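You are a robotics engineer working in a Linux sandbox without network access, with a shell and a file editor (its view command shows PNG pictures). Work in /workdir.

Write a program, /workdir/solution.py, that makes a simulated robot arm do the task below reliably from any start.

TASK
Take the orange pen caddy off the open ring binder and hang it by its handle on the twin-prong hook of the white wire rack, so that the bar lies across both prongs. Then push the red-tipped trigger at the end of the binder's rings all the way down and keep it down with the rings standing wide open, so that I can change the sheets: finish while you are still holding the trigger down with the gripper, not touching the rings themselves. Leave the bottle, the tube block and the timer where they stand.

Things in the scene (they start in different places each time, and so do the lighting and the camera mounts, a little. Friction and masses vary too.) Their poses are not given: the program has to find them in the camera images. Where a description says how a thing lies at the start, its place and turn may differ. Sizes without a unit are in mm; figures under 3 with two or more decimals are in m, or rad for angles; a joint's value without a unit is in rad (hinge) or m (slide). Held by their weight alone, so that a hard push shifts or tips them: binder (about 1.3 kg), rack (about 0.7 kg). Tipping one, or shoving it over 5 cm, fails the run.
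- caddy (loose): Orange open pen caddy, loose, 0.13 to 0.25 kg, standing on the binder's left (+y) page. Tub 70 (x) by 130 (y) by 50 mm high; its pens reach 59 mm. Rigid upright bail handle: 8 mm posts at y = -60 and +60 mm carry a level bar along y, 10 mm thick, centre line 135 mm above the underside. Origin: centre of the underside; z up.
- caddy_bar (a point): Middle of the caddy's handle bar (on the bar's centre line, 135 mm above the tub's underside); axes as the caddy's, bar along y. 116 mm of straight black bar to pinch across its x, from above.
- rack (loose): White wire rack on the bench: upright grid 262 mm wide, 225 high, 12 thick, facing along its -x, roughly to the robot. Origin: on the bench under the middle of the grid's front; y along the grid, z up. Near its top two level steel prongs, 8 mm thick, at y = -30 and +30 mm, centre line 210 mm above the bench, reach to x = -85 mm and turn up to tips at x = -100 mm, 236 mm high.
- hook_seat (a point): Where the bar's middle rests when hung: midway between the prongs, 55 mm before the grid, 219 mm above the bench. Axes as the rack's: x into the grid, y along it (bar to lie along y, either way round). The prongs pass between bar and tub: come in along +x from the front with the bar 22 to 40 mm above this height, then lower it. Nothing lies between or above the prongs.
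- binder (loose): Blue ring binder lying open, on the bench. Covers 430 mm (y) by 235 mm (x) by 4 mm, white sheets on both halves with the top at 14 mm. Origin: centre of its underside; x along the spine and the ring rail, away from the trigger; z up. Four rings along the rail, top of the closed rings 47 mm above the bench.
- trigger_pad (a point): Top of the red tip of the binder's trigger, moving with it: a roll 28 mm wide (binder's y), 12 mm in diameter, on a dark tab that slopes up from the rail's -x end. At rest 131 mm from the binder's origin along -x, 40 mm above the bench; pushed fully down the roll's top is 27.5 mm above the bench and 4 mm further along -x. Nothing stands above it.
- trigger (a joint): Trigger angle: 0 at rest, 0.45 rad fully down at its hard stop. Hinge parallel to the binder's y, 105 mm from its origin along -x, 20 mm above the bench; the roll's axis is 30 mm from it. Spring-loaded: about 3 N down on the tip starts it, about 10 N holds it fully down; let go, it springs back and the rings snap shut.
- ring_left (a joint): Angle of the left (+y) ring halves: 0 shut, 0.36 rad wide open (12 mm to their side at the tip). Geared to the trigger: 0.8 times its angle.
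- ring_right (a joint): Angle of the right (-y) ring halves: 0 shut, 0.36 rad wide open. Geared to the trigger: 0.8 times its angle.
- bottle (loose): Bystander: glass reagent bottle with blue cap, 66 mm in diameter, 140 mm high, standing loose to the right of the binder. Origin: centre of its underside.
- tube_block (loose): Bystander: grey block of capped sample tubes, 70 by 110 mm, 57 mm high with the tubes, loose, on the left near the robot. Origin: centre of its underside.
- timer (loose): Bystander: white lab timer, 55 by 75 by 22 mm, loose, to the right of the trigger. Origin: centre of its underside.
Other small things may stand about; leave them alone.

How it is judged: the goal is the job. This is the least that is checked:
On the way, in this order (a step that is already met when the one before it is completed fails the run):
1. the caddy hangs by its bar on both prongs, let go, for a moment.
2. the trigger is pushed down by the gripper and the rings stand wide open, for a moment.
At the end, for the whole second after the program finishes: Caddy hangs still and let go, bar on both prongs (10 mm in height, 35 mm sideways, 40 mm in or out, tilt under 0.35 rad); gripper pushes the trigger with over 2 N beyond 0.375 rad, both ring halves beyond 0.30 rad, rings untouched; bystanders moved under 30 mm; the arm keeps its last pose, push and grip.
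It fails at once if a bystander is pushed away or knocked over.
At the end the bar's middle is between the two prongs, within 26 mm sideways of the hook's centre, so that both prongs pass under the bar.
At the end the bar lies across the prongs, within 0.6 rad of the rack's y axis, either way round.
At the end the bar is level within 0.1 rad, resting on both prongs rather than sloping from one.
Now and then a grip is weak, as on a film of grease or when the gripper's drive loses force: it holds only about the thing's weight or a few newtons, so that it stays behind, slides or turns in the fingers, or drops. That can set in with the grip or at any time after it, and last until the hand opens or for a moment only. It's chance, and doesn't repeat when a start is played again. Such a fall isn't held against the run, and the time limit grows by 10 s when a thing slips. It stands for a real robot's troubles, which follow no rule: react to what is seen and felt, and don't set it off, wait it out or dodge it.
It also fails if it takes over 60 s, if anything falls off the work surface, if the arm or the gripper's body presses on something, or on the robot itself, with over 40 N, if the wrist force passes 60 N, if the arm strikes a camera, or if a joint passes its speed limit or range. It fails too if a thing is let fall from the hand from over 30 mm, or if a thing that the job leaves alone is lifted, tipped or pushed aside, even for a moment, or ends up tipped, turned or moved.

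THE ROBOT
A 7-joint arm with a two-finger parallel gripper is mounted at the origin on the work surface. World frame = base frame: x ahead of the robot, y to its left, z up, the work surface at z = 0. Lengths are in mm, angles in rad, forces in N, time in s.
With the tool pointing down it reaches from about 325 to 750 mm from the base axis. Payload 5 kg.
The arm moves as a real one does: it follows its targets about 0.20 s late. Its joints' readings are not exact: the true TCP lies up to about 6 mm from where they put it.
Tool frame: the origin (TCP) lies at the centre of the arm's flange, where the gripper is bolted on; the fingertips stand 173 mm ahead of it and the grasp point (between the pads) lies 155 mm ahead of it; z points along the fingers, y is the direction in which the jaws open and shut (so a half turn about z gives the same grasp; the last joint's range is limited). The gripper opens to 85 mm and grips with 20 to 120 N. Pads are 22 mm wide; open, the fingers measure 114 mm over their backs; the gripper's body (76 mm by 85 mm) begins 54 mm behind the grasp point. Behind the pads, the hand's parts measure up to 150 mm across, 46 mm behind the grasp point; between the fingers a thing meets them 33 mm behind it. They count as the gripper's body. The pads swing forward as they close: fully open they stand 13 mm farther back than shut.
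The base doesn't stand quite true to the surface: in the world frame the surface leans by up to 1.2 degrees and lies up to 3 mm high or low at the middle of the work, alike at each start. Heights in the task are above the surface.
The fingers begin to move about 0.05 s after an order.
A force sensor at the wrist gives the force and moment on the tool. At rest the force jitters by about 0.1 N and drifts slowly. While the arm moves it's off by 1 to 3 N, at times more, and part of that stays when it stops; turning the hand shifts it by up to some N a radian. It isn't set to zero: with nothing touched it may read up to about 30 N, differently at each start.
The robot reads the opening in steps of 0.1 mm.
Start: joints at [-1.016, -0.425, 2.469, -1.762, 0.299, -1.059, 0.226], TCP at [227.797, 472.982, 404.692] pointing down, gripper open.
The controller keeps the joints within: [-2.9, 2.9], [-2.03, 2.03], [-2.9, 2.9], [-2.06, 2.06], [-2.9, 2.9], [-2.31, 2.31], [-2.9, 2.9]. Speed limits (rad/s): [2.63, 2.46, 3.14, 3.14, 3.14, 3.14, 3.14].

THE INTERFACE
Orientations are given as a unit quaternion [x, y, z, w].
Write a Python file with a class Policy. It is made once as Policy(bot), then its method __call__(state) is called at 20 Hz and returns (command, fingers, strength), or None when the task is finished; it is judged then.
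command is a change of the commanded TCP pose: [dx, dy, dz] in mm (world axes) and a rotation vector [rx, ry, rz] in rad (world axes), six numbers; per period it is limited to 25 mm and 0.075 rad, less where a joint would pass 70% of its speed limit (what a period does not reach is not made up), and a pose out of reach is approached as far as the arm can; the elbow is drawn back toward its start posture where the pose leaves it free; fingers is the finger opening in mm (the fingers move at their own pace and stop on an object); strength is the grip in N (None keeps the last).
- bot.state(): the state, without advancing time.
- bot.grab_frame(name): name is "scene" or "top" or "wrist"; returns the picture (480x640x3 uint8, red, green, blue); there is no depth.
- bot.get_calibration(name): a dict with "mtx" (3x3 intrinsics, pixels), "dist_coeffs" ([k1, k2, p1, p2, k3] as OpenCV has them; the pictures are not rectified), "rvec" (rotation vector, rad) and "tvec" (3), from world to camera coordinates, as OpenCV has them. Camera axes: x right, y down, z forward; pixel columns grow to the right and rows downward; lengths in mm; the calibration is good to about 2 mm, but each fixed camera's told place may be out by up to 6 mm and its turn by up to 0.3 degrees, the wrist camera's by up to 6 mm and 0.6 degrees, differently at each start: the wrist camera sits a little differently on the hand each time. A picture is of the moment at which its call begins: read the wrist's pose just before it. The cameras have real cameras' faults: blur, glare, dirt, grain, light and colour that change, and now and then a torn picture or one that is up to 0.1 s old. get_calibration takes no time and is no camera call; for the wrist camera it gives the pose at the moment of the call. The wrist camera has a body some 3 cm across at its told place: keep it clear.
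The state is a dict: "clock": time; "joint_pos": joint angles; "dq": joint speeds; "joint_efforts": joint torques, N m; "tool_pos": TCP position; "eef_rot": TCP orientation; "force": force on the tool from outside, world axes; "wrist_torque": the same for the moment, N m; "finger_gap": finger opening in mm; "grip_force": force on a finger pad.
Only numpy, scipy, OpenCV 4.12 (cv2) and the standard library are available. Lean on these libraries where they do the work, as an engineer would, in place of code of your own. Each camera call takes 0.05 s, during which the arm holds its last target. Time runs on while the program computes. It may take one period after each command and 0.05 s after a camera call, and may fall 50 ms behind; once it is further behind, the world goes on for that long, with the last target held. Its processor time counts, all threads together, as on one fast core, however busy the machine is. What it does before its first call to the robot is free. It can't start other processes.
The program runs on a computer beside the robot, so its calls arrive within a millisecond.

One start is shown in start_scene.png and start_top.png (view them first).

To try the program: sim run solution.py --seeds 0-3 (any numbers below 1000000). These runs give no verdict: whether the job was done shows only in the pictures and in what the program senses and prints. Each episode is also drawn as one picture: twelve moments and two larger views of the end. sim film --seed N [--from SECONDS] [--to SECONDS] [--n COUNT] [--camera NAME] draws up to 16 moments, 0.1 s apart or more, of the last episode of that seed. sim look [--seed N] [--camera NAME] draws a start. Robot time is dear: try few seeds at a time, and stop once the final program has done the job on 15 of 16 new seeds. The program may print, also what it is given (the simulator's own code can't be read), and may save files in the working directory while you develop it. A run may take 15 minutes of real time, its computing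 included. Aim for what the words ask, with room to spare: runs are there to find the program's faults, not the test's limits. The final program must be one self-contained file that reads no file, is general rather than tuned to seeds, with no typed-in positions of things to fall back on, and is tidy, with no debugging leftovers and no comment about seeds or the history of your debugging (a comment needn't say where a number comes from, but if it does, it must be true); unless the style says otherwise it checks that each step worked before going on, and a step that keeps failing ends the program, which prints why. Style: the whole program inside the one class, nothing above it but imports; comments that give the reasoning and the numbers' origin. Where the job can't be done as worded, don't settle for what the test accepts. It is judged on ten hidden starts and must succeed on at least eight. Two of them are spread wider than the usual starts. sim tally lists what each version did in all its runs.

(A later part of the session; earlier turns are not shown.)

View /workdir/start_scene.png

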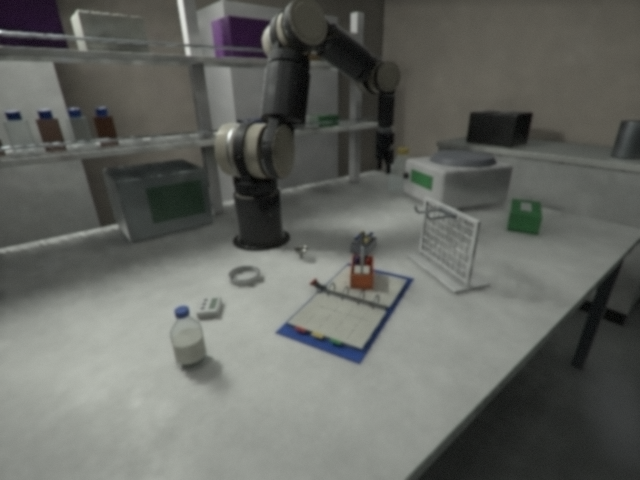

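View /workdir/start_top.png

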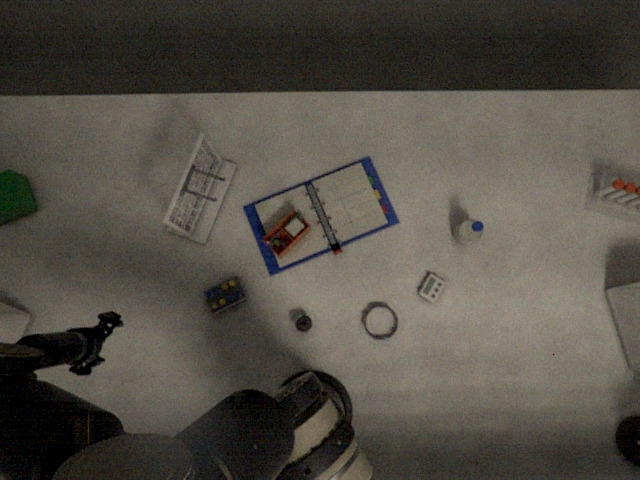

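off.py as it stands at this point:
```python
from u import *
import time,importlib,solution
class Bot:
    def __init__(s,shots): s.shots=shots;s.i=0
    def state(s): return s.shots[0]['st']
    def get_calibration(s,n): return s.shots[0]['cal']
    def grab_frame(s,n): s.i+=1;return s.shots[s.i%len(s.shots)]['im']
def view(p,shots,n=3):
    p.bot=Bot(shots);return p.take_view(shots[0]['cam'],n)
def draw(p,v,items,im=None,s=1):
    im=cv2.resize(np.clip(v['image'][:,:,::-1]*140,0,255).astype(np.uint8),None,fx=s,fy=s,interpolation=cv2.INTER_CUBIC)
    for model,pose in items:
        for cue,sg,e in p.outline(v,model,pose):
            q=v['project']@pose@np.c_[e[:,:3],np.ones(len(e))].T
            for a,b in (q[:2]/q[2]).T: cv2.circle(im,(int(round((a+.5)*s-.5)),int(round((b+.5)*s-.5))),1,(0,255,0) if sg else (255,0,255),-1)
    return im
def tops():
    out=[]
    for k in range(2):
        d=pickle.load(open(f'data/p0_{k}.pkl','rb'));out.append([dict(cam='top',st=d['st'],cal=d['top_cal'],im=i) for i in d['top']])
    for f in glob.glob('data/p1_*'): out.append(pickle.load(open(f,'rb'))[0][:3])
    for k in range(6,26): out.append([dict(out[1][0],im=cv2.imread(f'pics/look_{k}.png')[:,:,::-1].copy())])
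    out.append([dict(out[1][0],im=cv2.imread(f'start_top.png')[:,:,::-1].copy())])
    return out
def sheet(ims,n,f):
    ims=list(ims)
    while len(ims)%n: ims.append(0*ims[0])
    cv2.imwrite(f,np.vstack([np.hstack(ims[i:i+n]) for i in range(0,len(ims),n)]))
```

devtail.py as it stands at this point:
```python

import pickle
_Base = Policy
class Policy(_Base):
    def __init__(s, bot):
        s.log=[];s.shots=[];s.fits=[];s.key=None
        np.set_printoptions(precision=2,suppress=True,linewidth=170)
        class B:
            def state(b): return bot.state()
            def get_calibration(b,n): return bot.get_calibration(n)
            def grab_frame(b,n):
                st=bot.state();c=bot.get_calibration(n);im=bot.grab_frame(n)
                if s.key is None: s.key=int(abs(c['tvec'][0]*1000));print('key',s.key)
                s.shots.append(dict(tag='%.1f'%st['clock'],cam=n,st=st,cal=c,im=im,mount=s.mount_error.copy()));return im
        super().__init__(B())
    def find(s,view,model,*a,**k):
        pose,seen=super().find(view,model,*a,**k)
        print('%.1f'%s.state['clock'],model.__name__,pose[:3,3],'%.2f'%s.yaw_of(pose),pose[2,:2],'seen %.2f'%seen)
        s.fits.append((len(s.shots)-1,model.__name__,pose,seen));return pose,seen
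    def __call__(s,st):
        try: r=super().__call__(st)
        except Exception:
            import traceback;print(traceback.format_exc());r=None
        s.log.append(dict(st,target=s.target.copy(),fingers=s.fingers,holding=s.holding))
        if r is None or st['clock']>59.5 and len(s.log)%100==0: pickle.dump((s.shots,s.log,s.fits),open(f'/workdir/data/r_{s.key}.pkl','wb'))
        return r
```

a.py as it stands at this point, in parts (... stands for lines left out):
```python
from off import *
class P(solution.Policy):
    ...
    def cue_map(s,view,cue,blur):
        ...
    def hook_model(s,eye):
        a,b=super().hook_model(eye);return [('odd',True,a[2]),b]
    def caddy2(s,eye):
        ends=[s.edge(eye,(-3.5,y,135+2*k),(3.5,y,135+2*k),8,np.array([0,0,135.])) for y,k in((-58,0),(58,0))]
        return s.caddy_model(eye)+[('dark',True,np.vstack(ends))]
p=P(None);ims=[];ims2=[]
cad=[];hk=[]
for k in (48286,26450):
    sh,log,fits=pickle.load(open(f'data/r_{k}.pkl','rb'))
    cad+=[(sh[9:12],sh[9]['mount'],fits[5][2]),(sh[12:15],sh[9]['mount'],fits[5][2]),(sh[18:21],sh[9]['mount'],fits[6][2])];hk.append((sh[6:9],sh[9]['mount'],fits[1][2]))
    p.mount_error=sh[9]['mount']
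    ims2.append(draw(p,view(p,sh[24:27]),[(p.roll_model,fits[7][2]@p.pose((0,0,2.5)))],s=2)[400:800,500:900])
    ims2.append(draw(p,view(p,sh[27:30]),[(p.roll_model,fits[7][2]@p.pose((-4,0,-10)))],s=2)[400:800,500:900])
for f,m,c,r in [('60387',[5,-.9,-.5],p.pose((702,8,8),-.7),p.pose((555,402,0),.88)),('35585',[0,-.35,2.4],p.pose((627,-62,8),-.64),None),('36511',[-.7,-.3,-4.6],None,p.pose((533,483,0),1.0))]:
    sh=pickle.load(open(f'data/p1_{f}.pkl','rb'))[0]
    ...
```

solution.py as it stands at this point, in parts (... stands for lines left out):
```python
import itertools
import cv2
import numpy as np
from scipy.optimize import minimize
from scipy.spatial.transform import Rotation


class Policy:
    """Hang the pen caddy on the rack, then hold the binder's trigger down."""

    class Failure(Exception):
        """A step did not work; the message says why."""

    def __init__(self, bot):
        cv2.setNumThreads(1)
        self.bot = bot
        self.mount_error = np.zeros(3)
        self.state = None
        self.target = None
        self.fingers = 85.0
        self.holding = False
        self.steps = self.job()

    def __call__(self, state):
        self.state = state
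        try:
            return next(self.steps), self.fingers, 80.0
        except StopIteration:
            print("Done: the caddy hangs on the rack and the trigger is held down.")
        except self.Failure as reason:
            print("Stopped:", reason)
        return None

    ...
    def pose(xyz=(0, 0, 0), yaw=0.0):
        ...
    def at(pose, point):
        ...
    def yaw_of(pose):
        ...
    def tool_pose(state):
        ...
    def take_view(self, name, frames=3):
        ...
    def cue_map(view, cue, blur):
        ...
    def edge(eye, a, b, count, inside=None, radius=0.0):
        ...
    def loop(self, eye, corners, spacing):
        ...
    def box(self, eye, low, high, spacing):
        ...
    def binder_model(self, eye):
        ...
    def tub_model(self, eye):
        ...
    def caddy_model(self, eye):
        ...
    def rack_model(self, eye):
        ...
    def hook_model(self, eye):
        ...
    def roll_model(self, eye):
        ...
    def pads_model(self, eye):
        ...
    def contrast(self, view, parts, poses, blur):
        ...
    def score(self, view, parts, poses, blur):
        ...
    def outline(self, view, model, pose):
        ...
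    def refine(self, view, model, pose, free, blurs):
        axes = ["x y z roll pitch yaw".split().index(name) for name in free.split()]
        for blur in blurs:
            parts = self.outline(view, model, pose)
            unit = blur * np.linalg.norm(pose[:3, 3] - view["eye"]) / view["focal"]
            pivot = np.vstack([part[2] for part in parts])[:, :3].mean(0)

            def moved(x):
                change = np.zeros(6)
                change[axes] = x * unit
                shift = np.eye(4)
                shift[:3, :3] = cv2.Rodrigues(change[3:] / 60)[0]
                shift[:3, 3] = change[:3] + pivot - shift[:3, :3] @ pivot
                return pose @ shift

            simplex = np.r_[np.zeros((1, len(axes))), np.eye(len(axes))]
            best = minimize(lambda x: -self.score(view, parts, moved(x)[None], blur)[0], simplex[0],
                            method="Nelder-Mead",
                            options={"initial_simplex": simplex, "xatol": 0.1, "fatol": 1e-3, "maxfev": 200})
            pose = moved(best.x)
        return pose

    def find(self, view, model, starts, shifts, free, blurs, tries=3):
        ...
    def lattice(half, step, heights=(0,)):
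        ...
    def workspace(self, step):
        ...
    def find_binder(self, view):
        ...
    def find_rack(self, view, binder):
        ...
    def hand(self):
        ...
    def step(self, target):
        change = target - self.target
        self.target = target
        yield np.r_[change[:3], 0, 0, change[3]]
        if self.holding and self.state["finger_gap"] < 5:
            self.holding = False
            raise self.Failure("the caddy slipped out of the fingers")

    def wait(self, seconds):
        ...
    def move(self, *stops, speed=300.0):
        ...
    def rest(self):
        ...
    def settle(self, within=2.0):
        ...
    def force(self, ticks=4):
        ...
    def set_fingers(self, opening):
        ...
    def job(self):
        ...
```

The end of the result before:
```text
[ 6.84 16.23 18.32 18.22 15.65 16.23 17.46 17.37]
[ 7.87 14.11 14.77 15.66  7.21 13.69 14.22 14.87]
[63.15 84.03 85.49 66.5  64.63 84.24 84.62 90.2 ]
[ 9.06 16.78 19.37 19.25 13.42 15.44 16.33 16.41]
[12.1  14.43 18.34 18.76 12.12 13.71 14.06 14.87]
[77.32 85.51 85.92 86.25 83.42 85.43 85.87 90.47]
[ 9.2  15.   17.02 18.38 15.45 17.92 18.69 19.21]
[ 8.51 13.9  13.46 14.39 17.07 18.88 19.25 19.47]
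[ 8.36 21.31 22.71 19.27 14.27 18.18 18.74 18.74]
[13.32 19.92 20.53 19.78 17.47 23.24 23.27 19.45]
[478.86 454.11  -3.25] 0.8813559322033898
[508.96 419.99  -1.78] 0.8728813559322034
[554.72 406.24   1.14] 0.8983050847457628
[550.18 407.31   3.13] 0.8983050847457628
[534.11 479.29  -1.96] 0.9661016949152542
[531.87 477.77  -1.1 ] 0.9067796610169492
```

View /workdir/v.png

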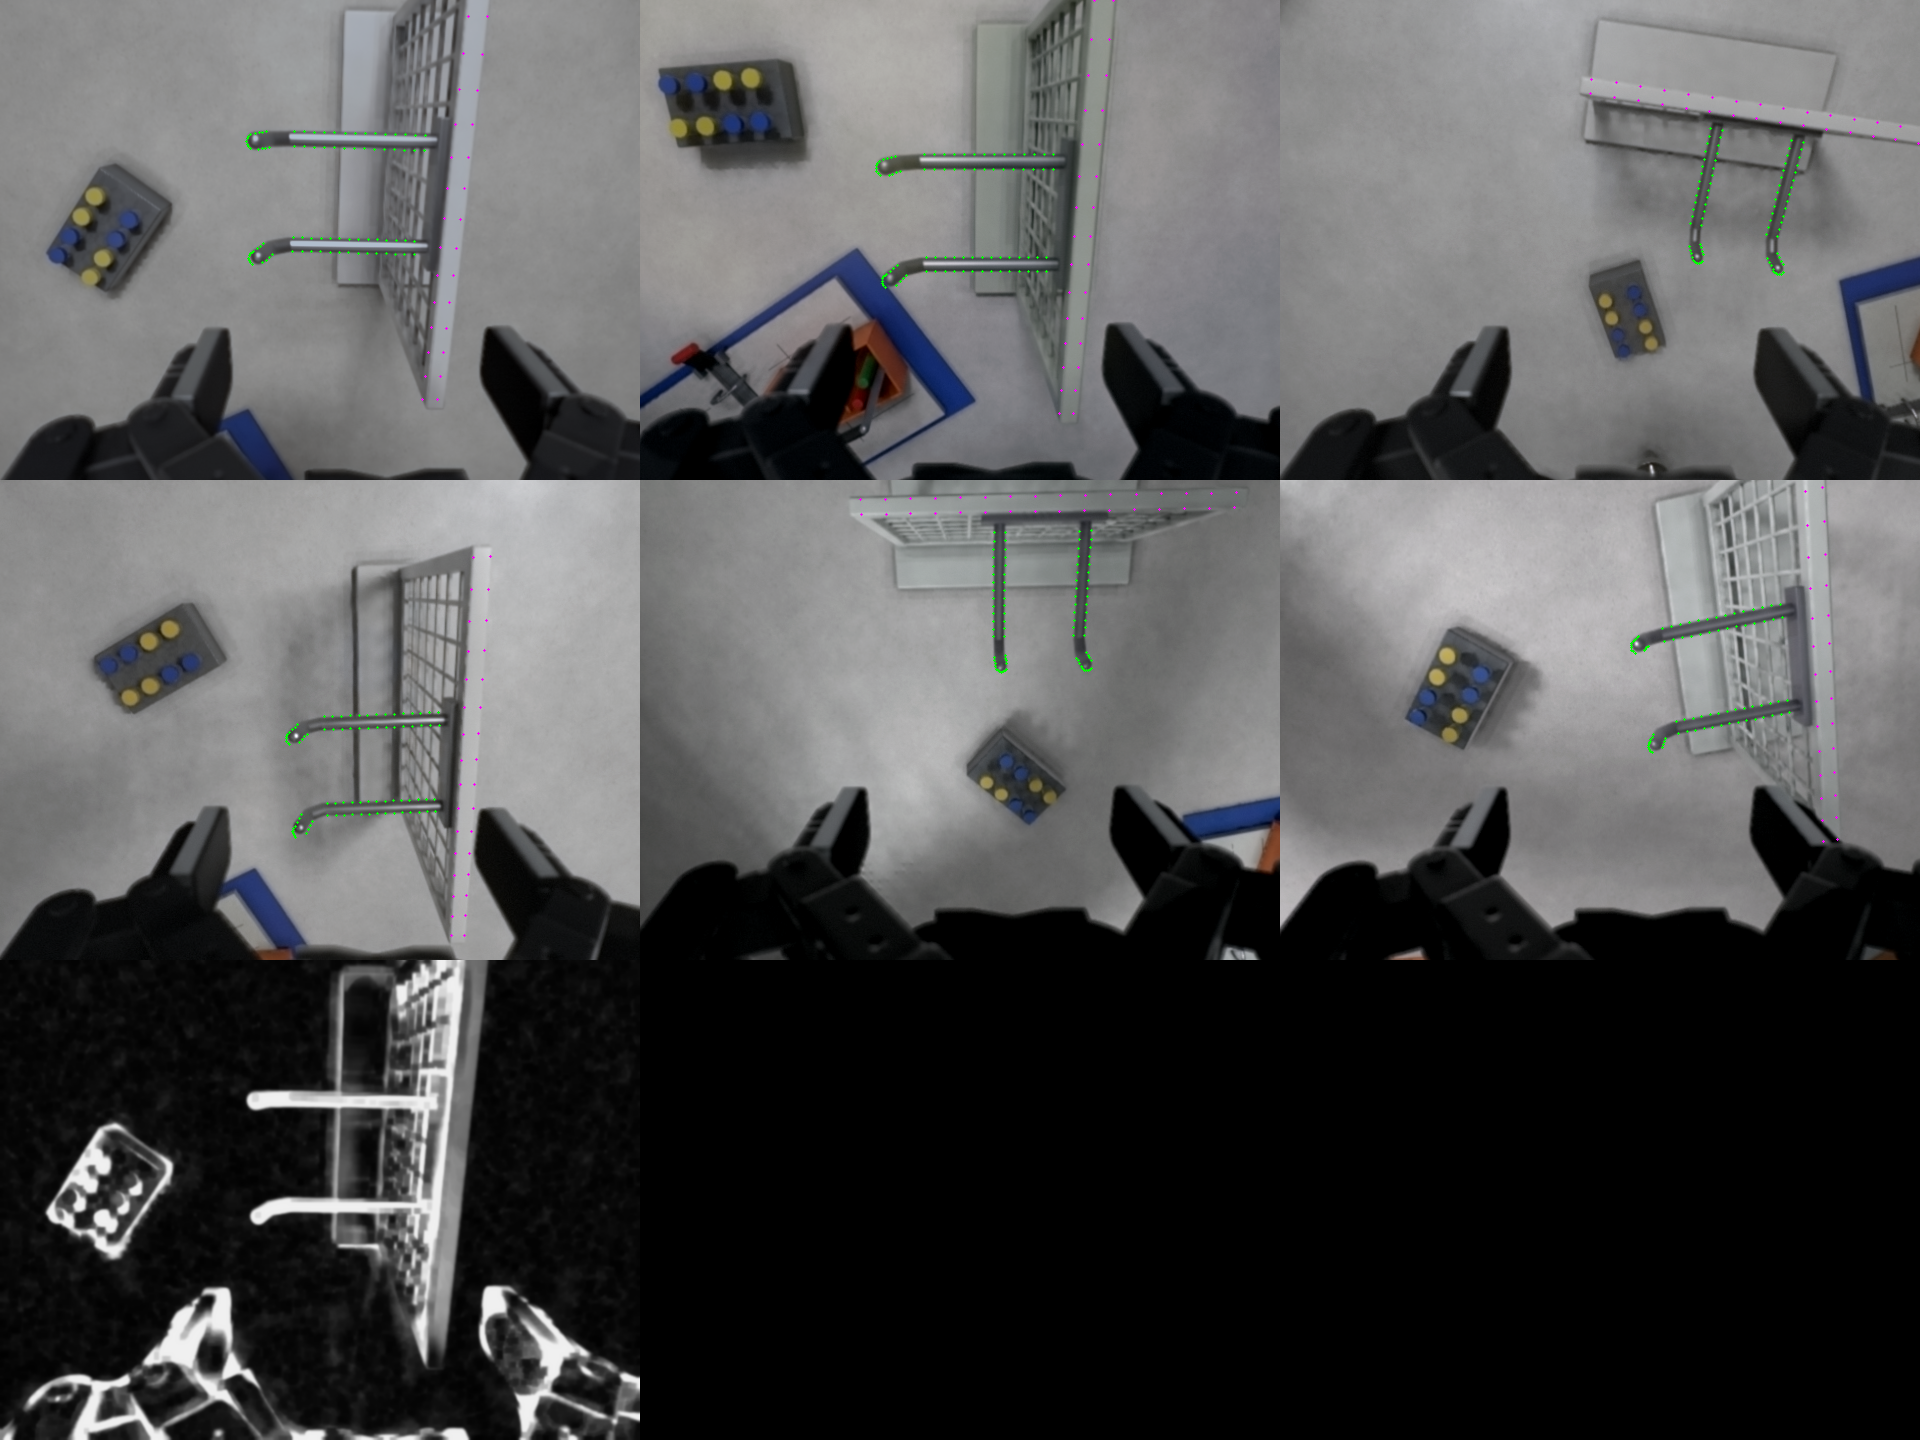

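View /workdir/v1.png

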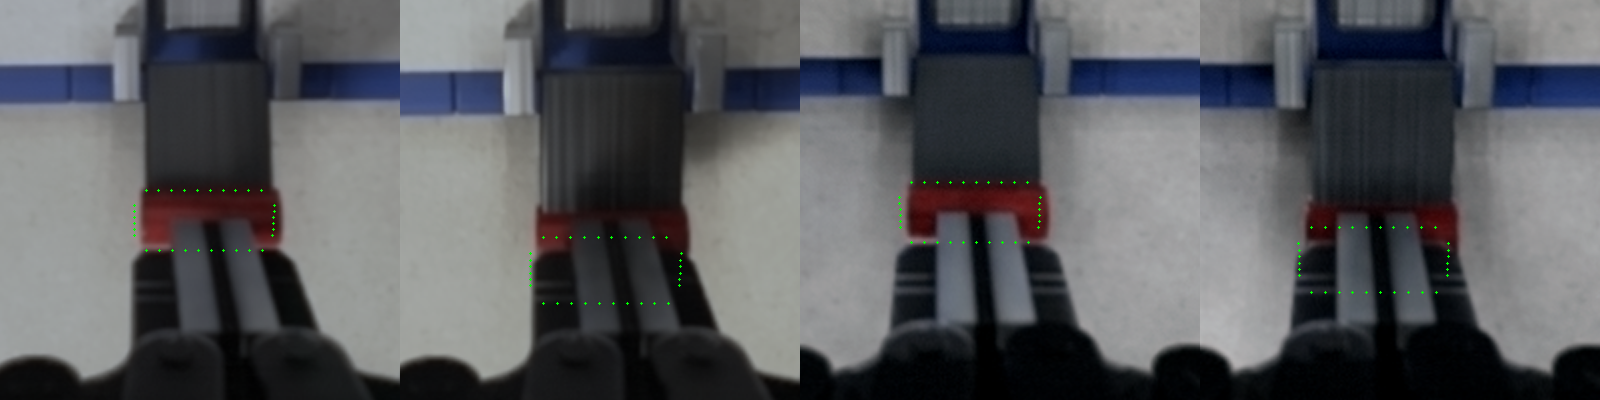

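```bash
cd /workdir; cat > solution.py <<'E'
import itertools

import cv2
import numpy as np
from scipy.optimize import minimize
from scipy.spatial.transform import Rotation


class Policy:
    """Hang the pen caddy on the rack, then hold the binder's trigger down.

    Every thing is found the same way: its outline is projected into a picture and moved until it
    lies on the picture's edges. The top camera gives rough poses, the wrist camera exact ones, and
    the last millimetres of height are felt with the force sensor. The job is a generator that
    yields one command per period. Hand poses are (x, y, z, heading) of the flange, tool pointing
    down; the heading is that of the tool's x axis, the side the wrist camera is on.
    Sizes are the task description's unless a comment says otherwise. Units: mm, rad, N, s.
    """

    FINGERTIP = 173.0  # flange to the shut fingertips
    GRASP = 152.0      # flange to the held bar: just behind the pads' middle, 21 mm from their tips
    TRAVEL_Z = 475.0   # flange height at which the fingertips clear the 236 mm prongs by over 60 mm
    SEAT = np.array([-58.0, 0.0, 219.0])  # hook seat, 3 mm forward to give the finger room at the grid
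    ENTRY = 35.0       # bar above the seat when coming in; 22 to 40 mm will do
    GRIP = 80.0        # far more than the caddy's 2.5 N needs, so that it does not swing in the pads
    PUSH = 20.0        # twice what holds the trigger down, a third of the wrist's limit

    class Failure(Exception):
        """A step did not work; the message says why."""

    def __init__(self, bot):
        cv2.setNumThreads(1)  # the time of all threads is charged
        self.bot = bot
        self.state = None
        self.target = None       # the hand pose commanded so far
        self.fingers = 85.0
        self.holding = False     # while set, the loss of the bar interrupts any motion
        self.idle_force = None   # what the sensor reads with nothing touched
        self.mount_error = np.zeros(3)  # wrist camera, true minus told place, in the tool frame
        self.binder = self.rack = self.caddy = None  # 4x4 poses; the caddy's origin is its bar's middle
        self.steps = self.job()

    def __call__(self, state):
        self.state = state
        try:
            return next(self.steps), self.fingers, self.GRIP
        except StopIteration:
            print("Done: the caddy hangs on the rack and the trigger is held down.")
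        except self.Failure as reason:
            print("Stopped:", reason)
        return None

    # ----------------------------------------------------------------------- the job

    def job(self):
        self.target = self.hand()
        self.idle_force = np.array(self.state["force"])
        yield from self.retry("finding the things", self.survey, 3)
        self.calibrate_wrist_camera()
        yield from self.retry("locating the hook", self.locate_hook, 3)
        yield from self.retry("hanging the caddy", self.hang_caddy, 4)
        yield from self.retry("pushing the trigger", self.push_trigger, 3)

    def retry(self, name, step, attempts):
        for attempt in range(attempts):
            try:
                return (yield from step(attempt))
            except self.Failure as reason:
                print(f"{name}, attempt {attempt + 1}: {reason}")
        raise self.Failure(f"{name} failed {attempts} times")

    def survey(self, attempt):
        """Rough poses from the top camera, while the arm is still out of its way."""
        yield from self.wait(0.3 * attempt)  # light and glare change with time
        view = self.take_view("top", 4)
        self.binder = self.find(view, self.binder_model, self.anywhere(18), "x y yaw", (3, 1.5, 1), 0.6)
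        # The bar is 135 mm above the 14 mm of sheets, somewhere over the left page.
        page = self.binder @ self.pose((0, 110, 149))
        guesses = self.around(page, 130, 10, np.arange(-1.6, 1.6, 0.2))
        self.caddy = self.find(view, self.tub_model, guesses, "x y yaw", (2, 1), 0.6)
        self.rack = self.find(self.only_pale(view), self.rack_model, self.anywhere(12), "x y yaw", (2, 1.3), 0.45)

    def calibrate_wrist_camera(self):
        """The open pads are at a known place on the hand, so their image gives the camera's shift."""
        view = self.take_view("wrist")
        guesses = self.around(view["tool"], 9, 1.5, heights=(-4, 0, 4))
        try:
            pads = self.find(view, self.pads_model, guesses, "x y z", (3, 1.5, 1), 0.6)
            self.mount_error = -(np.linalg.inv(view["tool"]) @ pads)[:3, 3]
        except self.Failure as reason:
            print(f"keeping the wrist camera's told place: {reason}")

    def locate_hook(self, attempt):
        """Look from just above the hanging pose, so that the arm's own error is the same in both."""
        aside = (0, 30, -30)[attempt % 3]  # another try gets another background and glare
        spot = self.at(self.rack, (-70 - abs(aside), aside - 25, self.TRAVEL_Z + abs(aside)))
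        view = yield from self.look_from(spot, self.yaw_of(self.rack) + np.pi / 2)
        guesses = self.around(self.rack, 42 + 30 * attempt, 3, np.arange(-0.25, 0.26, 0.05))
        rack = self.find(view, self.hook_model, guesses, "x y z yaw", (3, 1.5, 1), 0.65)
        # Surface lean and arm error together stay under 15 mm.
        if abs(rack[2, 3]) > 15:
            raise self.Failure("what looks like the hook is at the wrong height")
        self.rack = rack

    def hang_caddy(self, attempt):
        if attempt:
            yield from self.search_caddy()
            if self.is_hung():
                return
        pick = yield from self.pick_caddy()
        yield from self.carry_to_hook(pick)
        view = yield from self.look_from(self.target[:3] * (1, 1, 0) + (0, 0, self.TRAVEL_Z), self.target[3])
        guesses = self.around(self.rack @ self.pose(self.SEAT), 30, 3, (-0.1, 0, 0.1))
        self.caddy = self.find(view, self.caddy_model, guesses, "x y z yaw", (3, 1.5, 1), 0.6)
        if not self.is_hung():
            raise self.Failure("the caddy does not hang across both prongs")

    def is_hung(self):
        """The bar is on the level part of the prongs, well within the task's 26 mm and 0.6 rad."""
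        bar = np.linalg.inv(self.rack) @ self.caddy
        x, y, z = bar[:3, 3] - self.SEAT
        return abs(x) < 35 and abs(y) < 20 and abs(z) < 15 and abs(bar[0, 1]) < 0.35

    def search_caddy(self):
        """After a mishap: look from high up around where the caddy was last known to be."""
        self.holding = False
        yield from self.set_fingers(max(self.fingers, 34.0))
        spot = self.caddy[:3, 3] * (1, 1, 0)
        view = yield from self.look_from(spot + (0, 0, self.TRAVEL_Z + 40), self.target[3])
        guesses = []
        for height in (140, self.SEAT[2]):  # standing on the bench or the binder, or hanging
            guesses += self.around(self.pose(spot + (0, 0, height)), 180, 9, np.arange(0, np.pi, 0.15))
        self.caddy = self.find(view, self.caddy_model, guesses, "x y z yaw", (6, 3, 1.5, 1), 0.55)

    def pick_caddy(self):
        """Pinch the middle of the bar; returns the hand pose at which that was done."""
        # From 410 mm the whole caddy is in view and the open fingers are still above the prongs.
        view = yield from self.look_from(self.caddy[:3, 3] * (1, 1, 0) + (0, 0, 410), self.grasp_heading())
        guesses = self.around(self.caddy, 36, 3, np.arange(-0.2, 0.21, 0.1))
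        self.caddy = self.find(view, self.caddy_model, guesses, "x y z yaw", (3, 1.5, 1), 0.6)
        pick = np.r_[self.caddy[:3, 3] + (0, 0, self.GRASP), self.grasp_heading()]
        if self.rack_clearance(pick) < 0:
            raise self.Failure("the caddy is too close under the rack for the hand to reach it")
        self.fingers = 44.0  # 17 mm to spare on each side of the bar
        yield from self.move(np.r_[pick[:2], self.target[2] - 30, pick[3]], pick, blend=6)
        yield from self.settle(2.5)
        yield from self.set_fingers(0.0)
        # On the 10 mm bar the gap reads about 8 mm.
        if not 5 < self.state["finger_gap"] < 14:
            raise self.Failure("the fingers did not close on the bar")
        self.holding = True
        return pick

    def grasp_heading(self):
        """Of the two headings along the bar: within the last joint's range, clear of the rack, nearest."""
        bar = self.caddy[:3, 3]
        headings = self.yaw_of(self.caddy) + np.pi / 2 + np.pi * np.arange(-2, 3)
        # Joint 7 was seen to be near 0.2 - (heading - bearing); this keeps it within 2.7 of its 2.9.
        headings = headings[np.abs(headings - np.arctan2(bar[1], bar[0]) - 0.2) < 2.7]
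        return min(headings, key=lambda heading: (self.rack_clearance(np.r_[bar, heading]) < 0,
                                                  abs(heading - self.target[3])))

    def rack_clearance(self, hand):
        """Gap, seen from above, between the rack's grid and prongs and the half-open hand."""
        rack = np.vstack([np.linspace((0, -131, 0), (0, 131, 0), 27)]
                         + [np.linspace((0, y, 0), (-104, y, 0), 12) for y in (-30, 30)])
        to_hand = np.linalg.inv(self.pose(hand[:3], hand[3])) @ self.rack
        points = (rack @ to_hand[:3, :3].T + to_hand[:3, 3])[:, :2]
        # Centre and half size of the body, the finger linkages and the camera.
        parts = (((0, 0), (38, 43)), ((0, 0), (20, 70)), ((77, 10), (15, 15)))
        return min((np.abs(points - centre) - half).max(axis=1).min() for centre, half in parts)

    def carry_to_hook(self, pick):
        """Carry the caddy to the front of the hook, over the tips, down onto the prongs, and let go."""
        heading = self.yaw_of(self.rack) + np.pi / 2
        height = self.SEAT[2] + self.ENTRY + self.GRASP
        # 185 mm before the grid the caddy can turn clear of the tips, and be picked up again should
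        # it fall. Less only if that would be too near the robot's base.
        front = next((x for x in range(-185, -130, 10) if np.hypot(*self.at(self.rack, (x, 0, 0))[:2]) > 345), -135)
        before = np.r_[self.at(self.rack, (front, 0, height)), heading]
        lifted = np.r_[pick[:2], before[2], pick[3]]
        x, y, _ = self.at(np.linalg.inv(self.rack), pick[:3])
        detour = [np.r_[self.at(self.rack, (front, y, height)), pick[3]]] if x > front else []
        yield from self.move(lifted, *detour, before, speed=280, blend=5)
        yield from self.settle(2.5)

        offset, slope = self.bar_in_hand()
        if slope > 0.3:  # the tub would come too near the prongs: set it down for a fresh grip
            yield from self.move(*detour, lifted, pick + (0, 0, 65 * slope - offset[2] - self.GRASP, 0), speed=200)
            yield from self.rest()
            raise self.Failure("the caddy has turned in the fingers")
        # A sloping bar meets one prong, 30 mm from its middle, that much sooner.
        seat = np.r_[self.at(self.rack, self.SEAT) - offset + (0, 0, 30 * slope), heading]
        entry = seat + (0, 0, self.ENTRY, 0)
        rise = [np.r_[before[:2], entry[2:]]] if entry[2] > before[2] + 4 else []
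        yield from self.move(*rise, entry, seat + (0, 0, 7, 0), speed=220)
        yield from self.rest()

        # Creep at 7 mm/s until the prongs take the weight (1.3 N or more), 8 mm past the seat at most.
        hanging = yield from self.mean_force()
        while self.target[2] > seat[2] - 8 and self.state["force"][2] - hanging < 1.2:
            yield from self.step(self.target - (0, 0, 0.35, 0))
        self.holding = False
        self.fingers = 34.0  # fully open, a finger would reach the grid
        yield from self.step(self.target + (0, 0, 1.4, 0))  # take back what the 0.2 s lag still owes
        yield from self.set_fingers(34.0)

    def bar_in_hand(self):
        """Where the bar's middle is from the flange and how much it slopes: a weak grip lets it shift."""
        view = self.take_view("wrist", 2)
        flange = view["tool"][:3, 3]
        gripped = self.pose(flange - (0, 0, self.GRASP), self.yaw_of(view["tool"]) - np.pi / 2)
        shifts = np.array([gripped[:3, :3] @ (0, y, z) for y in range(-12, 13, 3) for z in range(-21, 7, 3)])
        guesses = [self.shifted(gripped @ self.turn((roll, 0, 0)), shifts) for roll in np.arange(-0.4, 0.41, 0.1)]
        try:
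            bar = self.find(view, self.held_model, guesses, "y z roll pitch", (4, 2, 1), 0.6, tries=2)
        except self.Failure as reason:  # the finger gap still says that it is held
            print(f"taking the caddy to be as it was gripped: {reason}")
            bar = gripped
        return bar[:3, 3] - flange, abs(bar[2, 1])

    def push_trigger(self, attempt):
        """Press the roll to its hard stop with the shut fingertips, their 22 mm width across it."""
        roll = self.binder @ self.pose((-131, 0, 34))  # the roll's axis, 6 mm under its top
        heading = self.yaw_of(self.binder)
        # With the camera (77 and 10 mm off the tool's axis) right above it, the roll's uncertain
        # height does not shift the place it is seen at.
        spot = self.at(roll, (-77 + 20 * attempt, -10, 245))
        view = yield from self.look_from(spot, heading, fingers=0.0)
        roll = self.find(view, self.roll_model, self.around(roll, 36, 2), "x y", (3, 1.5, 1), 0.6)
        top = np.r_[self.at(roll, (1, 0, 6 + self.FINGERTIP)), heading]
        yield from self.move(top + (0, 0, 45, 0), top + (0, 0, 13, 0), blend=5)
        yield from self.settle(1.5)

        free = yield from self.mean_force()
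        while self.state["force"][2] - free < 2.0:  # 3 N starts the trigger
            if self.target[2] < top[2] - 13:
                raise self.Failure("the fingertips did not meet the trigger")
            yield from self.step(self.target - (0, 0, 0.45, 0))
        lag = self.hand()[2] - self.target[2]
        touch = self.hand()[2]
        start = self.target + (0, 0, lag, 0)

        # The stop is 12.5 mm down and was measured at about 35 N/mm, so with the arm's lag the last
        # 1.5 mm are fed by force: 0.005 mm per newton and period settles with little overshoot.
        depth, steady = lag, 0
        for _ in range(160):
            error = self.PUSH - (self.state["force"][2] - free)
            depth += 0.4 if depth < 10.8 and error > 5 else 0.005 * error
            if depth > 18:
                raise self.Failure("the trigger's stop was not met")
            yield from self.step(start + np.r_[self.roll_back(depth) * roll[:2, 0], -depth, 0], limit=45)
            steady = steady + 1 if abs(error) < 2.5 else 0
            if steady == 10:
                break
        else:
            raise self.Failure("the push did not become steady")
        # The rings are geared to the trigger, so full travel means that they stand wide open.
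        if touch - self.hand()[2] < 11:
            raise self.Failure("the trigger stopped short of its full travel")

    @staticmethod
    def roll_back(depth):
        """Motion along the binder's x that keeps a fingertip rolling on the roll, not dragging the binder.

        The roll (radius 6) swings on a 30 mm arm, starting 14 mm above its hinge.
        """
        first, now = np.arcsin(np.array([14, 14 - min(depth, 12.5)]) / 30)
        return -30 * (np.cos(now) - np.cos(first)) - 6 * (first - now)

    # ------------------------------------------------------------------------ motion

    def hand(self):
        """The measured hand pose."""
        tool = self.tool_pose(self.state)
        near = 0.0 if self.target is None else self.target[3]
        return np.r_[tool[:3, 3], near + (self.yaw_of(tool) - near + np.pi) % (2 * np.pi) - np.pi]

    def step(self, target, limit=30.0):
        """One period toward a nearby hand pose, watching the grip and the wrist force."""
        change = target - self.target
        self.target = target
        yield np.r_[change[:3], 0, 0, change[3]]
        if self.holding:
            self.caddy = self.pose(self.hand()[:3] - (0, 0, self.GRASP), self.hand()[3] - np.pi / 2)
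            if self.state["finger_gap"] < 4:
                self.holding = False
                raise self.Failure("the caddy slipped out of the fingers")
        if np.linalg.norm(self.state["force"] - self.idle_force) > limit:
            # Go back to just above where the arm is, instead of pressing on.
            change = np.clip(self.hand()[:3] + (0, 0, 5) - self.target[:3], -14, 14)
            self.target = self.target + np.r_[change, 0]
            yield np.r_[change, 0, 0, 0]
            for _ in range(6):
                yield np.zeros(6)
            raise self.Failure("the hand ran into something")

    def wait(self, seconds):
        for _ in range(round(seconds * 20)):
            yield from self.step(self.target)

    def move(self, *stops, speed=300.0, blend=3):
        """Straight, eased legs through the stops; each begins `blend` periods before the last ends."""
        start, legs, begin, end = self.target, [], 0, 0
        for a, b in zip((start,) + stops, stops):
            leg = b - a
            length = np.linalg.norm(leg[:3])
            # The easing peaks at 1.5 times the mean speed and at 6 length / time^2 of acceleration,
            # here held to 0.1 g. 1.2 rad/s is within the controller's 1.5.
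            ticks = int(20 * max(1.5 * length / speed, 1.5 * abs(leg[3]) / 1.2, np.sqrt(6 * length / 1000))) + 1
            legs.append((leg, begin, ticks))
            end = max(end, begin + ticks)
            begin += ticks - min(blend, ticks // 2)
        for tick in range(1, end + 1):
            shares = [np.clip((tick - begin) / ticks, 0, 1) for _, begin, ticks in legs]
            yield from self.step(start + sum(leg[0] * t * t * (3 - 2 * t) for leg, t in zip(legs, shares)))

    def rest(self):
        """Wait out the arm's lag, then until it moves at under 6 mm/s."""
        yield from self.wait(0.25)
        for _ in range(20):
            before = self.hand()
            yield from self.wait(0.1)
            if np.linalg.norm((self.hand() - before) * (1, 1, 1, 150)) < 0.6:
                return

    def settle(self, within):
        """Come to rest on the target, making up what the controller's limits dropped on the way."""
        for _ in range(4):
            yield from self.rest()
            tool = self.tool_pose(self.state)
            miss = self.target[:3] - tool[:3, 3]
            down = self.pose(yaw=self.target[3])[:3, :3] * (1, -1, -1)
            turn = Rotation.from_matrix(down @ tool[:3, :3].T).as_rotvec()
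            error = max(np.linalg.norm(miss), self.GRASP * np.linalg.norm(turn))
            if error < within:
                return
            ticks = 2 + int(error / 5)
            for _ in range(ticks):
                yield np.r_[miss, turn] / ticks
        if error > 3 * within:
            raise self.Failure(f"the arm stays {error:.0f} mm short of its goal")

    def mean_force(self):
        """Upward force at rest; the sensor's zero wanders, so each touch needs a fresh one."""
        total = 0.0
        for _ in range(3):
            yield from self.wait(0.05)
            total += self.state["force"][2]
        return total / 3

    def set_fingers(self, opening):
        self.fingers = opening
        yield from self.wait(0.15)
        for _ in range(20):
            gap = self.state["finger_gap"]
            yield from self.wait(0.05)
            if abs(self.state["finger_gap"] - gap) < 0.3:
                return

    def look_from(self, spot, heading, fingers=85.0):
        """Go up, across and down to a viewpoint (kept well within reach) and take a wrist picture."""
        radius = np.hypot(*spot[:2])
        goal = np.r_[spot[:2] * np.clip(radius, 345, 720) / radius, spot[2], heading]
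        height = max(self.TRAVEL_Z, self.target[2])
        yield from self.move(np.r_[self.target[:2], height, self.target[3]])
        self.fingers = fingers
        yield from self.move(np.r_[goal[:2], max(height, goal[2]), heading], goal, blend=5)
        yield from self.settle(8)  # the picture comes with its own pose, so near enough will do
        yield from self.set_fingers(fingers)
        return self.take_view("wrist")

    # ---------------------------------------------------------------------- geometry

    @staticmethod
    def pose(xyz=(0, 0, 0), yaw=0.0):
        c, s = np.cos(yaw), np.sin(yaw)
        return np.array([[c, -s, 0, xyz[0]], [s, c, 0, xyz[1]], [0, 0, 1, xyz[2]], [0, 0, 0, 1.0]])

    @staticmethod
    def turn(rotvec):
        pose = np.eye(4)
        pose[:3, :3] = cv2.Rodrigues(np.array(rotvec, float))[0]
        return pose

    @staticmethod
    def at(pose, point):
        return pose[:3, :3] @ point + pose[:3, 3]

    @staticmethod
    def yaw_of(pose):
        return np.arctan2(pose[1, 0], pose[0, 0])

    def tool_pose(self, state):
        return self.pose(state["tool_pos"]) @ self.turn(Rotation.from_quat(state["eef_rot"]).as_rotvec())

    # ---------------------------------------------------------------------- pictures

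    def take_view(self, name, frames=3):
        """A rectified picture with its projection. The arm is at rest, so a late frame does no harm."""
        tool = self.tool_pose(self.bot.state())
        cal = self.bot.get_calibration(name)
        image = np.mean([self.bot.grab_frame(name) for _ in range(frames)], axis=0, dtype=np.float32)
        image = cv2.undistort(image, cal["mtx"], cal["dist_coeffs"])
        # Most of the picture's middle is grey bench or paper: scale that to 1 in each colour.
        image /= np.maximum(np.median(image[120:320:4, 80:560:4], axis=(0, 1)), 1)
        rotation = self.turn(cal["rvec"])[:3, :3]
        eye = -rotation.T @ cal["tvec"]
        if name == "wrist":
            eye += tool[:3, :3] @ self.mount_error
        return {"image": image, "eye": eye, "tool": tool, "focal": cal["mtx"][0][0], "maps": {},
                "project": cal["mtx"] @ rotation @ np.c_[np.eye(3), -eye]}

    def only_pale(self, view):
        """The view without the binder and dark things, whose edges would outscore the white rack's."""
        grey = cv2.GaussianBlur(view["image"].mean(axis=2), (0, 0), 2)
        dark = np.uint8((grey < 0.55 * self.background(grey, 101)) | (grey < 0.25))
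        ignore = cv2.dilate(cv2.morphologyEx(dark, cv2.MORPH_OPEN, np.ones((5, 5))), np.ones((13, 13)))
        cover = np.array([(-135, -230, 0, 1), (135, -230, 0, 1), (135, 230, 0, 1), (-135, 230, 0, 1)])
        u, v, w = view["project"] @ self.binder @ cover.T
        cv2.fillConvexPoly(ignore, np.int32(np.c_[u / w, v / w]), 1)
        return dict(view, maps={}, ignore=ignore > 0)

    @staticmethod
    def background(grey, size):
        return cv2.medianBlur(np.uint8(np.clip(grey * 100, 0, 255)), size) / np.float32(100)

    def cue_map(self, view, cue, blur):
        """A picture that is higher inside a thing than around it. Clipping keeps shading from adding edges."""
        maps = view["maps"]
        if cue not in maps:
            r, g, b = cv2.split(cv2.GaussianBlur(view["image"], (0, 0), 0.7))
            grey = (r + g + b) / 3
            if cue == "dark":
                maps[cue] = -grey
            elif cue == "warm":  # orange or red
                maps[cue] = np.clip(r - np.maximum(g, b), 0, 0.25)
            elif cue == "blue":
                maps[cue] = np.clip((b - np.maximum(r, g)) / (grey + 0.3), 0, 0.4)
            elif cue == "steel":  # dark or glinting, but unlike what lies around it
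                behind = self.background(grey, 45)
                unlike = np.minimum(np.abs(grey - behind) / (behind + 0.1), 0.3)
                maps[cue] = cv2.morphologyEx(unlike, cv2.MORPH_CLOSE, np.ones((5, 5)))
            else:  # "mesh": fine texture
                smooth = cv2.GaussianBlur(grey, (0, 0), 1.5)
                maps[cue] = 8 * np.minimum(np.abs(grey - smooth) / (smooth + 0.2), 0.03)
        if (cue, blur) not in maps:
            maps[cue, blur] = cv2.GaussianBlur(maps[cue], (0, 0), blur)
            if "ignore" in view:
                maps[cue, blur][view["ignore"]] = np.nan
        return maps[cue, blur]

    # ------------------------------------------------------------------------ models
    # A model takes the camera's place in the thing's frame and returns a list of
    # (cue, whether the cue must be higher inside, rows of outline point and outward normal).

    @staticmethod
    def edge(eye, a, b, count, inside=None, radius=0.0):
        """Points along a straight edge or, given a radius, along both flanks of a rod."""
        a, b = np.array(a, float), np.array(b, float)
        points = a + np.outer((np.arange(count) + 0.5) / count, b - a)
        normal = np.cross(b - a, a - eye)
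        normals = np.tile(normal / np.linalg.norm(normal), (count, 1))
        if radius:
            normals = np.r_[normals, -normals]
            return np.c_[np.r_[points, points] + radius * normals, normals]
        if inside is not None and normal @ (inside - a) > 0:
            normals = -normals
        return np.c_[points, normals]

    def loop(self, eye, corners, spacing):
        corners = np.array(corners, float)
        return np.vstack([self.edge(eye, a, b, max(1, int(np.linalg.norm(b - a) / spacing)), corners.mean(0))
                          for a, b in zip(corners, np.roll(corners, 1, axis=0))])

    def binder_model(self, eye):
        cover = [(-117.5, -215, 4), (117.5, -215, 4), (117.5, 215, 4), (-117.5, 215, 4)]
        return [("blue", True, self.loop(eye, cover, 25))]

    def tub_model(self, eye):
        """The tub's silhouette: the hull of its corners as seen from the camera."""
        corners = np.array(list(itertools.product((-35.0, 35.0), (-65, 65), (-135, -85))))
        ahead = corners.mean(0) - eye
        rays = (corners - eye) / ((corners - eye) @ ahead)[:, None]
        flat = rays @ np.linalg.svd(ahead[None])[2][1:].T
        hull = cv2.convexHull(np.float32(flat / np.abs(flat).max()), returnPoints=False)
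        return [("warm", True, self.loop(eye, corners[hull.ravel()], 6))]

    def caddy_model(self, eye):
        bar = [self.edge(eye, (0, -56, 0), (0, 56, 0), 20, radius=5)]
        bar += [self.edge(eye, (-3.5, y, 0), (3.5, y, 0), 6, np.zeros(3)) for y in (-58, 58)]
        return self.tub_model(eye) + [("dark", True, np.vstack(bar))]

    def held_model(self, eye):
        """The part of the caddy on the camera's side, which the shut fingers do not hide."""
        (_, _, tub), (_, _, bar) = self.caddy_model(eye)
        return [("warm", True, tub[tub[:, 1] > -35]), ("dark", True, bar[bar[:, 1] > 15])]

    def rack_model(self, eye):
        """The rack from afar. Its foot plate (268 mm wide, 46 mm before the grid) was measured in pictures."""
        grid = self.loop(eye, [(0, -125, 10), (0, 125, 10), (0, 125, 220), (0, -125, 220)], 40)
        lines = [((12, -131, 225), (12, 131, 225), 8), ((0, -131, 213), (0, 131, 213), 8),
                 ((-46, -134, 3), (-46, 134, 3), 8)]
        for side in (-1, 1):
            lines += [((-46, 134 * side, 3), (0, 134 * side, 3), 2), ((6, 131 * side, 10), (6, 131 * side, 225), 3)]
        edges = [self.edge(eye, *line) for line in lines]
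        edges += [self.edge(eye, (-10, y, 210), (-90, y, 210), 3, radius=5) for y in (-30, 30)]
        return [("mesh", True, grid), ("dark", False, np.vstack(edges))]

    def hook_model(self, eye):
        """The prongs with their rounded tips, and the grid's top rail. Bend and rail width are from pictures."""
        prongs = []
        for y in (-30, 30):
            tip = np.array([-100.0, y, 236])
            prongs += [self.edge(eye, (-8, y, 210), (-85, y, 210), 14, radius=4),
                       self.edge(eye, (-95, y, 218), tip, 4, radius=4)]
            sight = (tip - eye) / np.linalg.norm(tip - eye)
            for angle in np.linspace(-1, 1, 7):
                out = np.cross(sight, np.cross([-np.cos(angle), np.sin(angle), 0], sight))
                out /= np.linalg.norm(out)
                prongs.append([np.r_[tip + 4 * out, out]])
        rail = [self.edge(eye, (x, -131, 225), (x, 131, 225), 12) for x in (0, 9)]
        return [("steel", True, np.vstack(prongs)), ("dark", False, np.vstack(rail))]

    def roll_model(self, eye):
        flanks = self.edge(eye, (0, -13, 0), (0, 13, 0), 10, radius=6)
        ends = [self.edge(eye, (-4, y, 0), (4, y, 0), 6, np.zeros(3)) for y in (-14, 14)]
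        return [("warm", True, np.vstack([flanks] + ends))]

    def pads_model(self, eye):
        """The fully open pads in the tool frame: 22 mm wide, 85 mm apart, tips 160 mm from the flange."""
        edges = []
        for side in (-1, 1):
            y, inside = 42.6 * side, np.array([0, 45 * side, 145])
            edges += [self.edge(eye, (-9, y, 160), (9, y, 160), 10, inside),
                      self.edge(eye, (-11, y, 158), (-11, y, 135), 10, inside),
                      self.edge(eye, (11, y + side, 160), (11, y + 6 * side, 160), 8, inside)]
        return [("dark", True, np.vstack(edges))]

    # ----------------------------------------------------------------------- fitting
    # Guesses are a list of stacks of poses; the poses of one stack share their orientation.

    @staticmethod
    def shifted(pose, shifts):
        poses = np.repeat(pose[None], len(shifts), axis=0)
        poses[:, :3, 3] += shifts
        return poses

    @staticmethod
    def lattice(half, step, heights=(0,)):
        ticks = np.arange(-half, half + 1e-6, step)
        return np.stack(np.meshgrid(ticks, ticks, heights), axis=-1).reshape(-1, 3)

    def around(self, pose, half, step, yaws=(0,), heights=(0,)):
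        shifts = self.lattice(half, step, heights)
        return [self.shifted(pose @ self.pose(yaw=yaw), shifts) for yaw in yaws]

    def anywhere(self, step):
        """Any place ahead that the arm can work at, the thing's -x within 1.2 rad of facing the robot."""
        spots = self.lattice(880, step)
        radius, bearing = np.linalg.norm(spots, axis=1), np.arctan2(spots[:, 1], spots[:, 0])
        ahead = (radius > 400) & (radius < 880) & (np.abs(bearing) < 1.1)
        return [self.shifted(self.pose(yaw=yaw), spots[ahead & (np.abs(bearing - yaw) < 1.2)])
                for yaw in np.arange(-1.9, 1.91, 0.1)]

    def outline(self, view, model, pose):
        return model(self.at(np.linalg.inv(pose), view["eye"]))

    def contrast(self, view, parts, poses, blur):
        """For each pose and outline point: the cue `blur` pixels inside it less the cue as far outside."""
        reach = blur * np.linalg.norm(poses[:, :3, 3].mean(0) - view["eye"]) / view["focal"]
        project = np.float32(view["project"] @ poses).transpose(1, 0, 2)
        steps = []
        for cue, signed, edge in parts:
            points = np.r_[edge[:, :3] - reach * edge[:, 3:], edge[:, :3] + reach * edge[:, 3:]]
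            u, v, w = project @ np.float32(np.c_[points, np.ones(len(points))].T)
            value = cv2.remap(self.cue_map(view, cue, blur), u / w, v / w, cv2.INTER_LINEAR, borderValue=np.nan)
            step = np.nan_to_num(value[:, :len(edge)] - value[:, len(edge):])
            steps.append(step if signed else np.abs(step))
        return np.hstack(steps)

    def score(self, view, parts, poses, blur):
        """The root makes many faint edges in the right place count for more than a few strong ones."""
        step = self.contrast(view, parts, poses, blur)
        return (step / np.sqrt(np.abs(step) + 0.03)).mean(axis=1)

    def refine(self, view, model, pose, free, blur):
        axes = ["x y z roll pitch yaw".split().index(name) for name in free.split()]
        parts = self.outline(view, model, pose)
        unit = blur * np.linalg.norm(pose[:3, 3] - view["eye"]) / view["focal"]

        def moved(x):
            change = np.zeros(6)
            change[axes] = x * unit
            return pose @ self.pose(change[:3]) @ self.turn(change[3:] / 80)  # a typical lever, in mm

        simplex = np.r_[np.zeros((1, len(axes))), np.eye(len(axes))]
        best = minimize(lambda x: -self.score(view, parts, moved(x)[None], blur)[0], simplex[0], method="Nelder-Mead",
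                        options={"initial_simplex": simplex, "xatol": 0.1, "fatol": 1e-3, "maxfev": 200})
        return moved(best.x)

    def find(self, view, model, guesses, free, blurs, least, tries=4):
        """Refine the best guesses in ever sharper pictures; `least` of the outline must lie on edges."""
        ranked = []
        for poses in guesses:
            scores = self.score(view, self.outline(view, model, poses[len(poses) // 2]), poses, blurs[0])
            ranked.append((scores.max(), poses[scores.argmax()]))
        fits = []
        for _, pose in sorted(ranked, key=lambda item: -item[0])[:tries]:
            for blur in blurs:
                pose = self.refine(view, model, pose, free, blur)
            parts = self.outline(view, model, pose)
            seen = (self.contrast(view, parts, pose[None], blurs[-1]) > 0.02).mean()
            fits.append((self.score(view, parts, pose[None], blurs[-1])[0], seen, pose))
        _, seen, pose = max(fits, key=lambda fit: fit[0])
        if seen < least:
            raise self.Failure(f"only {seen:.0%} of the {model.__name__.replace('_', ' ')} matches the picture")
        return pose
E
python3 - <<'E'
s=open('/workdir/devtail.py').read()
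i=s.index("    def find(");j=s.index("    def __call__")
s=s[:i]+'''    def find(s,view,model,guesses,free,blurs,least,**k):
        pose=super().find(view,model,guesses,free,blurs,-1,**k)
        seen=(s.contrast(view,s.outline(view,model,pose),pose[None],blurs[-1])>.02).mean()
        rel=''
        if model.__name__=='held_model': rel=(np.linalg.inv(view['tool'])@pose)[:3,3]
        if model.__name__=='pads_model': rel=-(np.linalg.inv(view['tool'])@pose)[:3,3]
        if model.__name__=='caddy_model': rel=s.at(np.linalg.inv(s.rack),pose[:3,3])
        print('%.1f'%s.state['clock'],model.__name__[:-6],pose[:3,3].round(1),'%.2f'%s.yaw_of(pose),pose[2,:2],'seen %.2f'%seen,rel)
        s.fits.append((len(s.shots)-1,model.__name__,pose,seen))
        if seen<least: raise s.Failure(f'low {seen}')
        return pose
    def inject(s,st,r): return r
'''+s[j:]
s=s.replace("        s.log.append(","""        if r is not None: r=s.inject(st,r)
        if s.log and s.log[-1]['holding'] and not s.holding: print('%.1f released'%st['clock'],s.at(np.linalg.inv(s.rack),st['tool_pos']-(0,0,152)),st['force']-s.idle_force)
        if r is None:
            print('end F',st['force']-s.idle_force,'z %.1f'%st['tool_pos'][2],'max|q|',np.abs([l['joint_pos'] for l in s.log]).max(0))
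        s.log.append(""").replace("        if r is None or st","        if r is None: s.take_view('wrist',1)\n        if r is None or st")
open('/workdir/devtail.py','w').write(s)
E
cat > a.py <<'E'
from off import *
class P(solution.Policy):
    def find(s,view,model,guesses,free,blurs,least,**k):
        pose=super().find(view,model,guesses,free,blurs,-1,**k)
        s.seen=(s.contrast(view,s.outline(view,model,pose),pose[None],blurs[-1])>.02).mean()
        print(model.__name__[:4],pose[:3,3].round(),'%.2f %.2f'%(s.yaw_of(pose),s.seen),end=' | ');return pose
p=P(None)
for sh in tops():
    p.bot=Bot(sh);t=time.time();list(p.survey(0));print('%.2f'%(time.time()-t))
for k in (48286,26450):
    sh,log,fits=pickle.load(open(f'data/r_{k}.pkl','rb'));p.mount_error=sh[9]['mount'];p.bot=Bot(sh[15:18]);t=time.time();print(p.bar_in_hand(),time.time()-t)
    print([round(l['force'][2]-log[0]['force'][2],1) for l in log if 15.3<l['clock']<16.2])
E
OMP_NUM_THREADS=1 python3 a.py
```

```text
bind [624.  35.   0.] 0.07 0.98 | tub_ [604. 151. 149.] -0.04 0.99 | rack [505. 436.   0.] 1.08 0.88 | 0.72
bind [651. -97.   0.] -0.30 0.96 | tub_ [708.  19. 149.] -0.05 0.91 | rack [490. 464.   0.] 0.82 0.82 | 0.66
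bind [ 679. -105.    0.] -0.24 0.96 | tub_ [716.  16. 149.] -0.69 1.00 | rack [556. 402.   0.] 0.87 0.79 | 0.67
bind [ 586. -186.    0.] -0.36 0.96 | tub_ [634. -79. 149.] -0.70 1.00 | rack [533. 484.   0.] 1.01 0.81 | 0.66
bind [ 627. -184.    0.] -0.30 0.98 | tub_ [636. -62. 149.] -0.66 1.00 | rack [606. 291.   0.] 1.04 0.90 | 0.68
bind [ 678. -208.    0.] -0.29 0.98 | tub_ [680. -90. 149.] -0.74 0.95 | rack [516. 326.   0.] 0.93 0.78 | 0.70
bind [ 586. -117.    0.] -0.20 0.98 | tub_ [644.  -4. 149.] -0.40 1.00 | rack [560. 441.   0.] 1.16 0.75 | 0.71
bind [ 612. -113.    0.] -0.40 0.96 | tub_ [648.  10. 149.] -0.01 0.96 | rack [475. 264.   0.] 0.90 0.81 | 0.70
bind [623. -79.   0.] 0.21 0.98 | tub_ [623.  38. 149.] 0.08 0.99 | rack [483. 287.   0.] 0.89 0.82 | 0.70
bind [ 646. -147.    0.] 0.42 0.98 | tub_ [608. -25. 149.] 0.85 1.00 | rack [445. 248.   0.] 0.85 0.72 | 0.68
bind [596. -59.   0.] -0.04 0.98 | tub_ [599.  48. 149.] 0.29 1.00 | rack [534. 319.   0.] 0.94 0.88 | 0.68
bind [ 664. -230.    0.] -0.40 0.96 | tub_ [ 692. -103.  149.] -0.82 1.00 | rack [534. 253.   0.] 1.06 0.79 | 0.69
bind [ 656. -147.    0.] -0.60 0.98 | tub_ [709. -49. 149.] -1.00 1.00 | rack [663. 283.   0.] 1.04 0.79 | 0.70
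bind [648. -42.   0.] -0.01 0.96 | tub_ [618.  88. 149.] -0.54 1.00 | rack [551. 284.   0.] 1.17 0.85 | 0.68
bind [609. -75.   0.] 0.01 0.98 | tub_ [617.  46. 149.] 0.23 1.00 | rack [512. 303.   0.] 0.81 0.79 | 0.71
bind [568. -42.   0.] -0.38 0.98 | tub_ [611.  57. 149.] -0.56 1.00 | rack [619. 275.   0.] 1.19 0.85 | 0.72
bind [ 668. -233.    0.] 0.21 0.98 | tub_ [ 653. -125.  149.] 0.56 1.00 | rack [543. 334.   0.] 1.12 0.81 | 0.70
bind [ 647. -246.    0.] -0.06 1.00 | tub_ [ 632. -129.  149.] 0.07 1.00 | rack [630. 311.   0.] 1.04 0.71 | 0.68
bind [ 646. -114.    0.] -0.35 0.98 | tub_ [715. -12. 149.] -0.23 0.96 | rack [556. 353.   0.] 1.11 0.78 | 0.71
bind [628. -62.   0.] -0.56 0.92 | tub_ [680.  48. 149.] -0.52 1.00 | rack [471. 477.   0.] 0.99 0.78 | 0.70
bind [ 574. -171.    0.] -0.01 1.00 | tub_ [568. -65. 149.] 0.48 1.00 | rack [507. 439.   0.] 0.93 0.76 | 0.69
bind [ 595. -167.    0.] -0.13 0.98 | tub_ [621. -42. 149.] -0.53 1.00 | rack [503. 444.   0.] 1.12 0.69 | 0.70
bind [ 670. -159.    0.] 0.22 0.98 | tub_ [640. -30. 149.] 0.59 1.00 | rack [508. 257.   0.] 0.82 0.79 | 0.68
bind [664. -55.   0.] 0.12 0.90 | tub_ [659.  72. 149.] -0.18 1.00 | rack [602. 316.   0.] 0.96 0.88 | 0.70
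bind [581. -57.   0.] 0.22 0.98 | tub_ [559.  61. 149.] -0.21 1.00 | rack [638. 281.   0.] 0.95 0.82 | 0.70
bind [596. -27.   0.] 0.39 0.98 | tub_ [529.  72. 149.] 0.77 0.95 | rack [642. 322.   0.] 1.23 0.90 | 0.69
held [362. 330. 265.] 0.81 0.99 | (array([  -2.15,    2.06, -144.02]), np.float64(0.0204460340407523)) 0.11209535598754883
[np.float64(-1.8), np.float64(-1.9), np.float64(-1.8), np.float64(-1.8), np.float64(-2.0), np.float64(-1.9), np.float64(-1.9), np.float64(-2.3), np.float64(-1.7), np.float64(-2.0), np.float64(-2.0), np.float64(-2.0), np.float64(-2.1), np.float64(-2.0), np.float64(-1.8), np.float64(-2.0), np.float64(-1.9), np.float64(-2.0)]
held [421. 274. 261.] 1.04 0.97 | (array([  -3.8 ,    2.22, -145.57]), np.float64(0.010242364113910402)) 0.11415576934814453
[np.float64(-2.6), np.float64(-2.4), np.float64(-1.5), np.float64(6.2), np.float64(13.9), np.float64(0.0), np.float64(-0.1), np.float64(0.1), np.float64(-0.0), np.float64(-0.1), np.float64(-0.1), np.float64(-0.0), np.float64(-0.2), np.float64(-0.0), np.float64(-0.2), np.float64(-0.8), np.float64(-1.0), np.float64(-0.4)]
```

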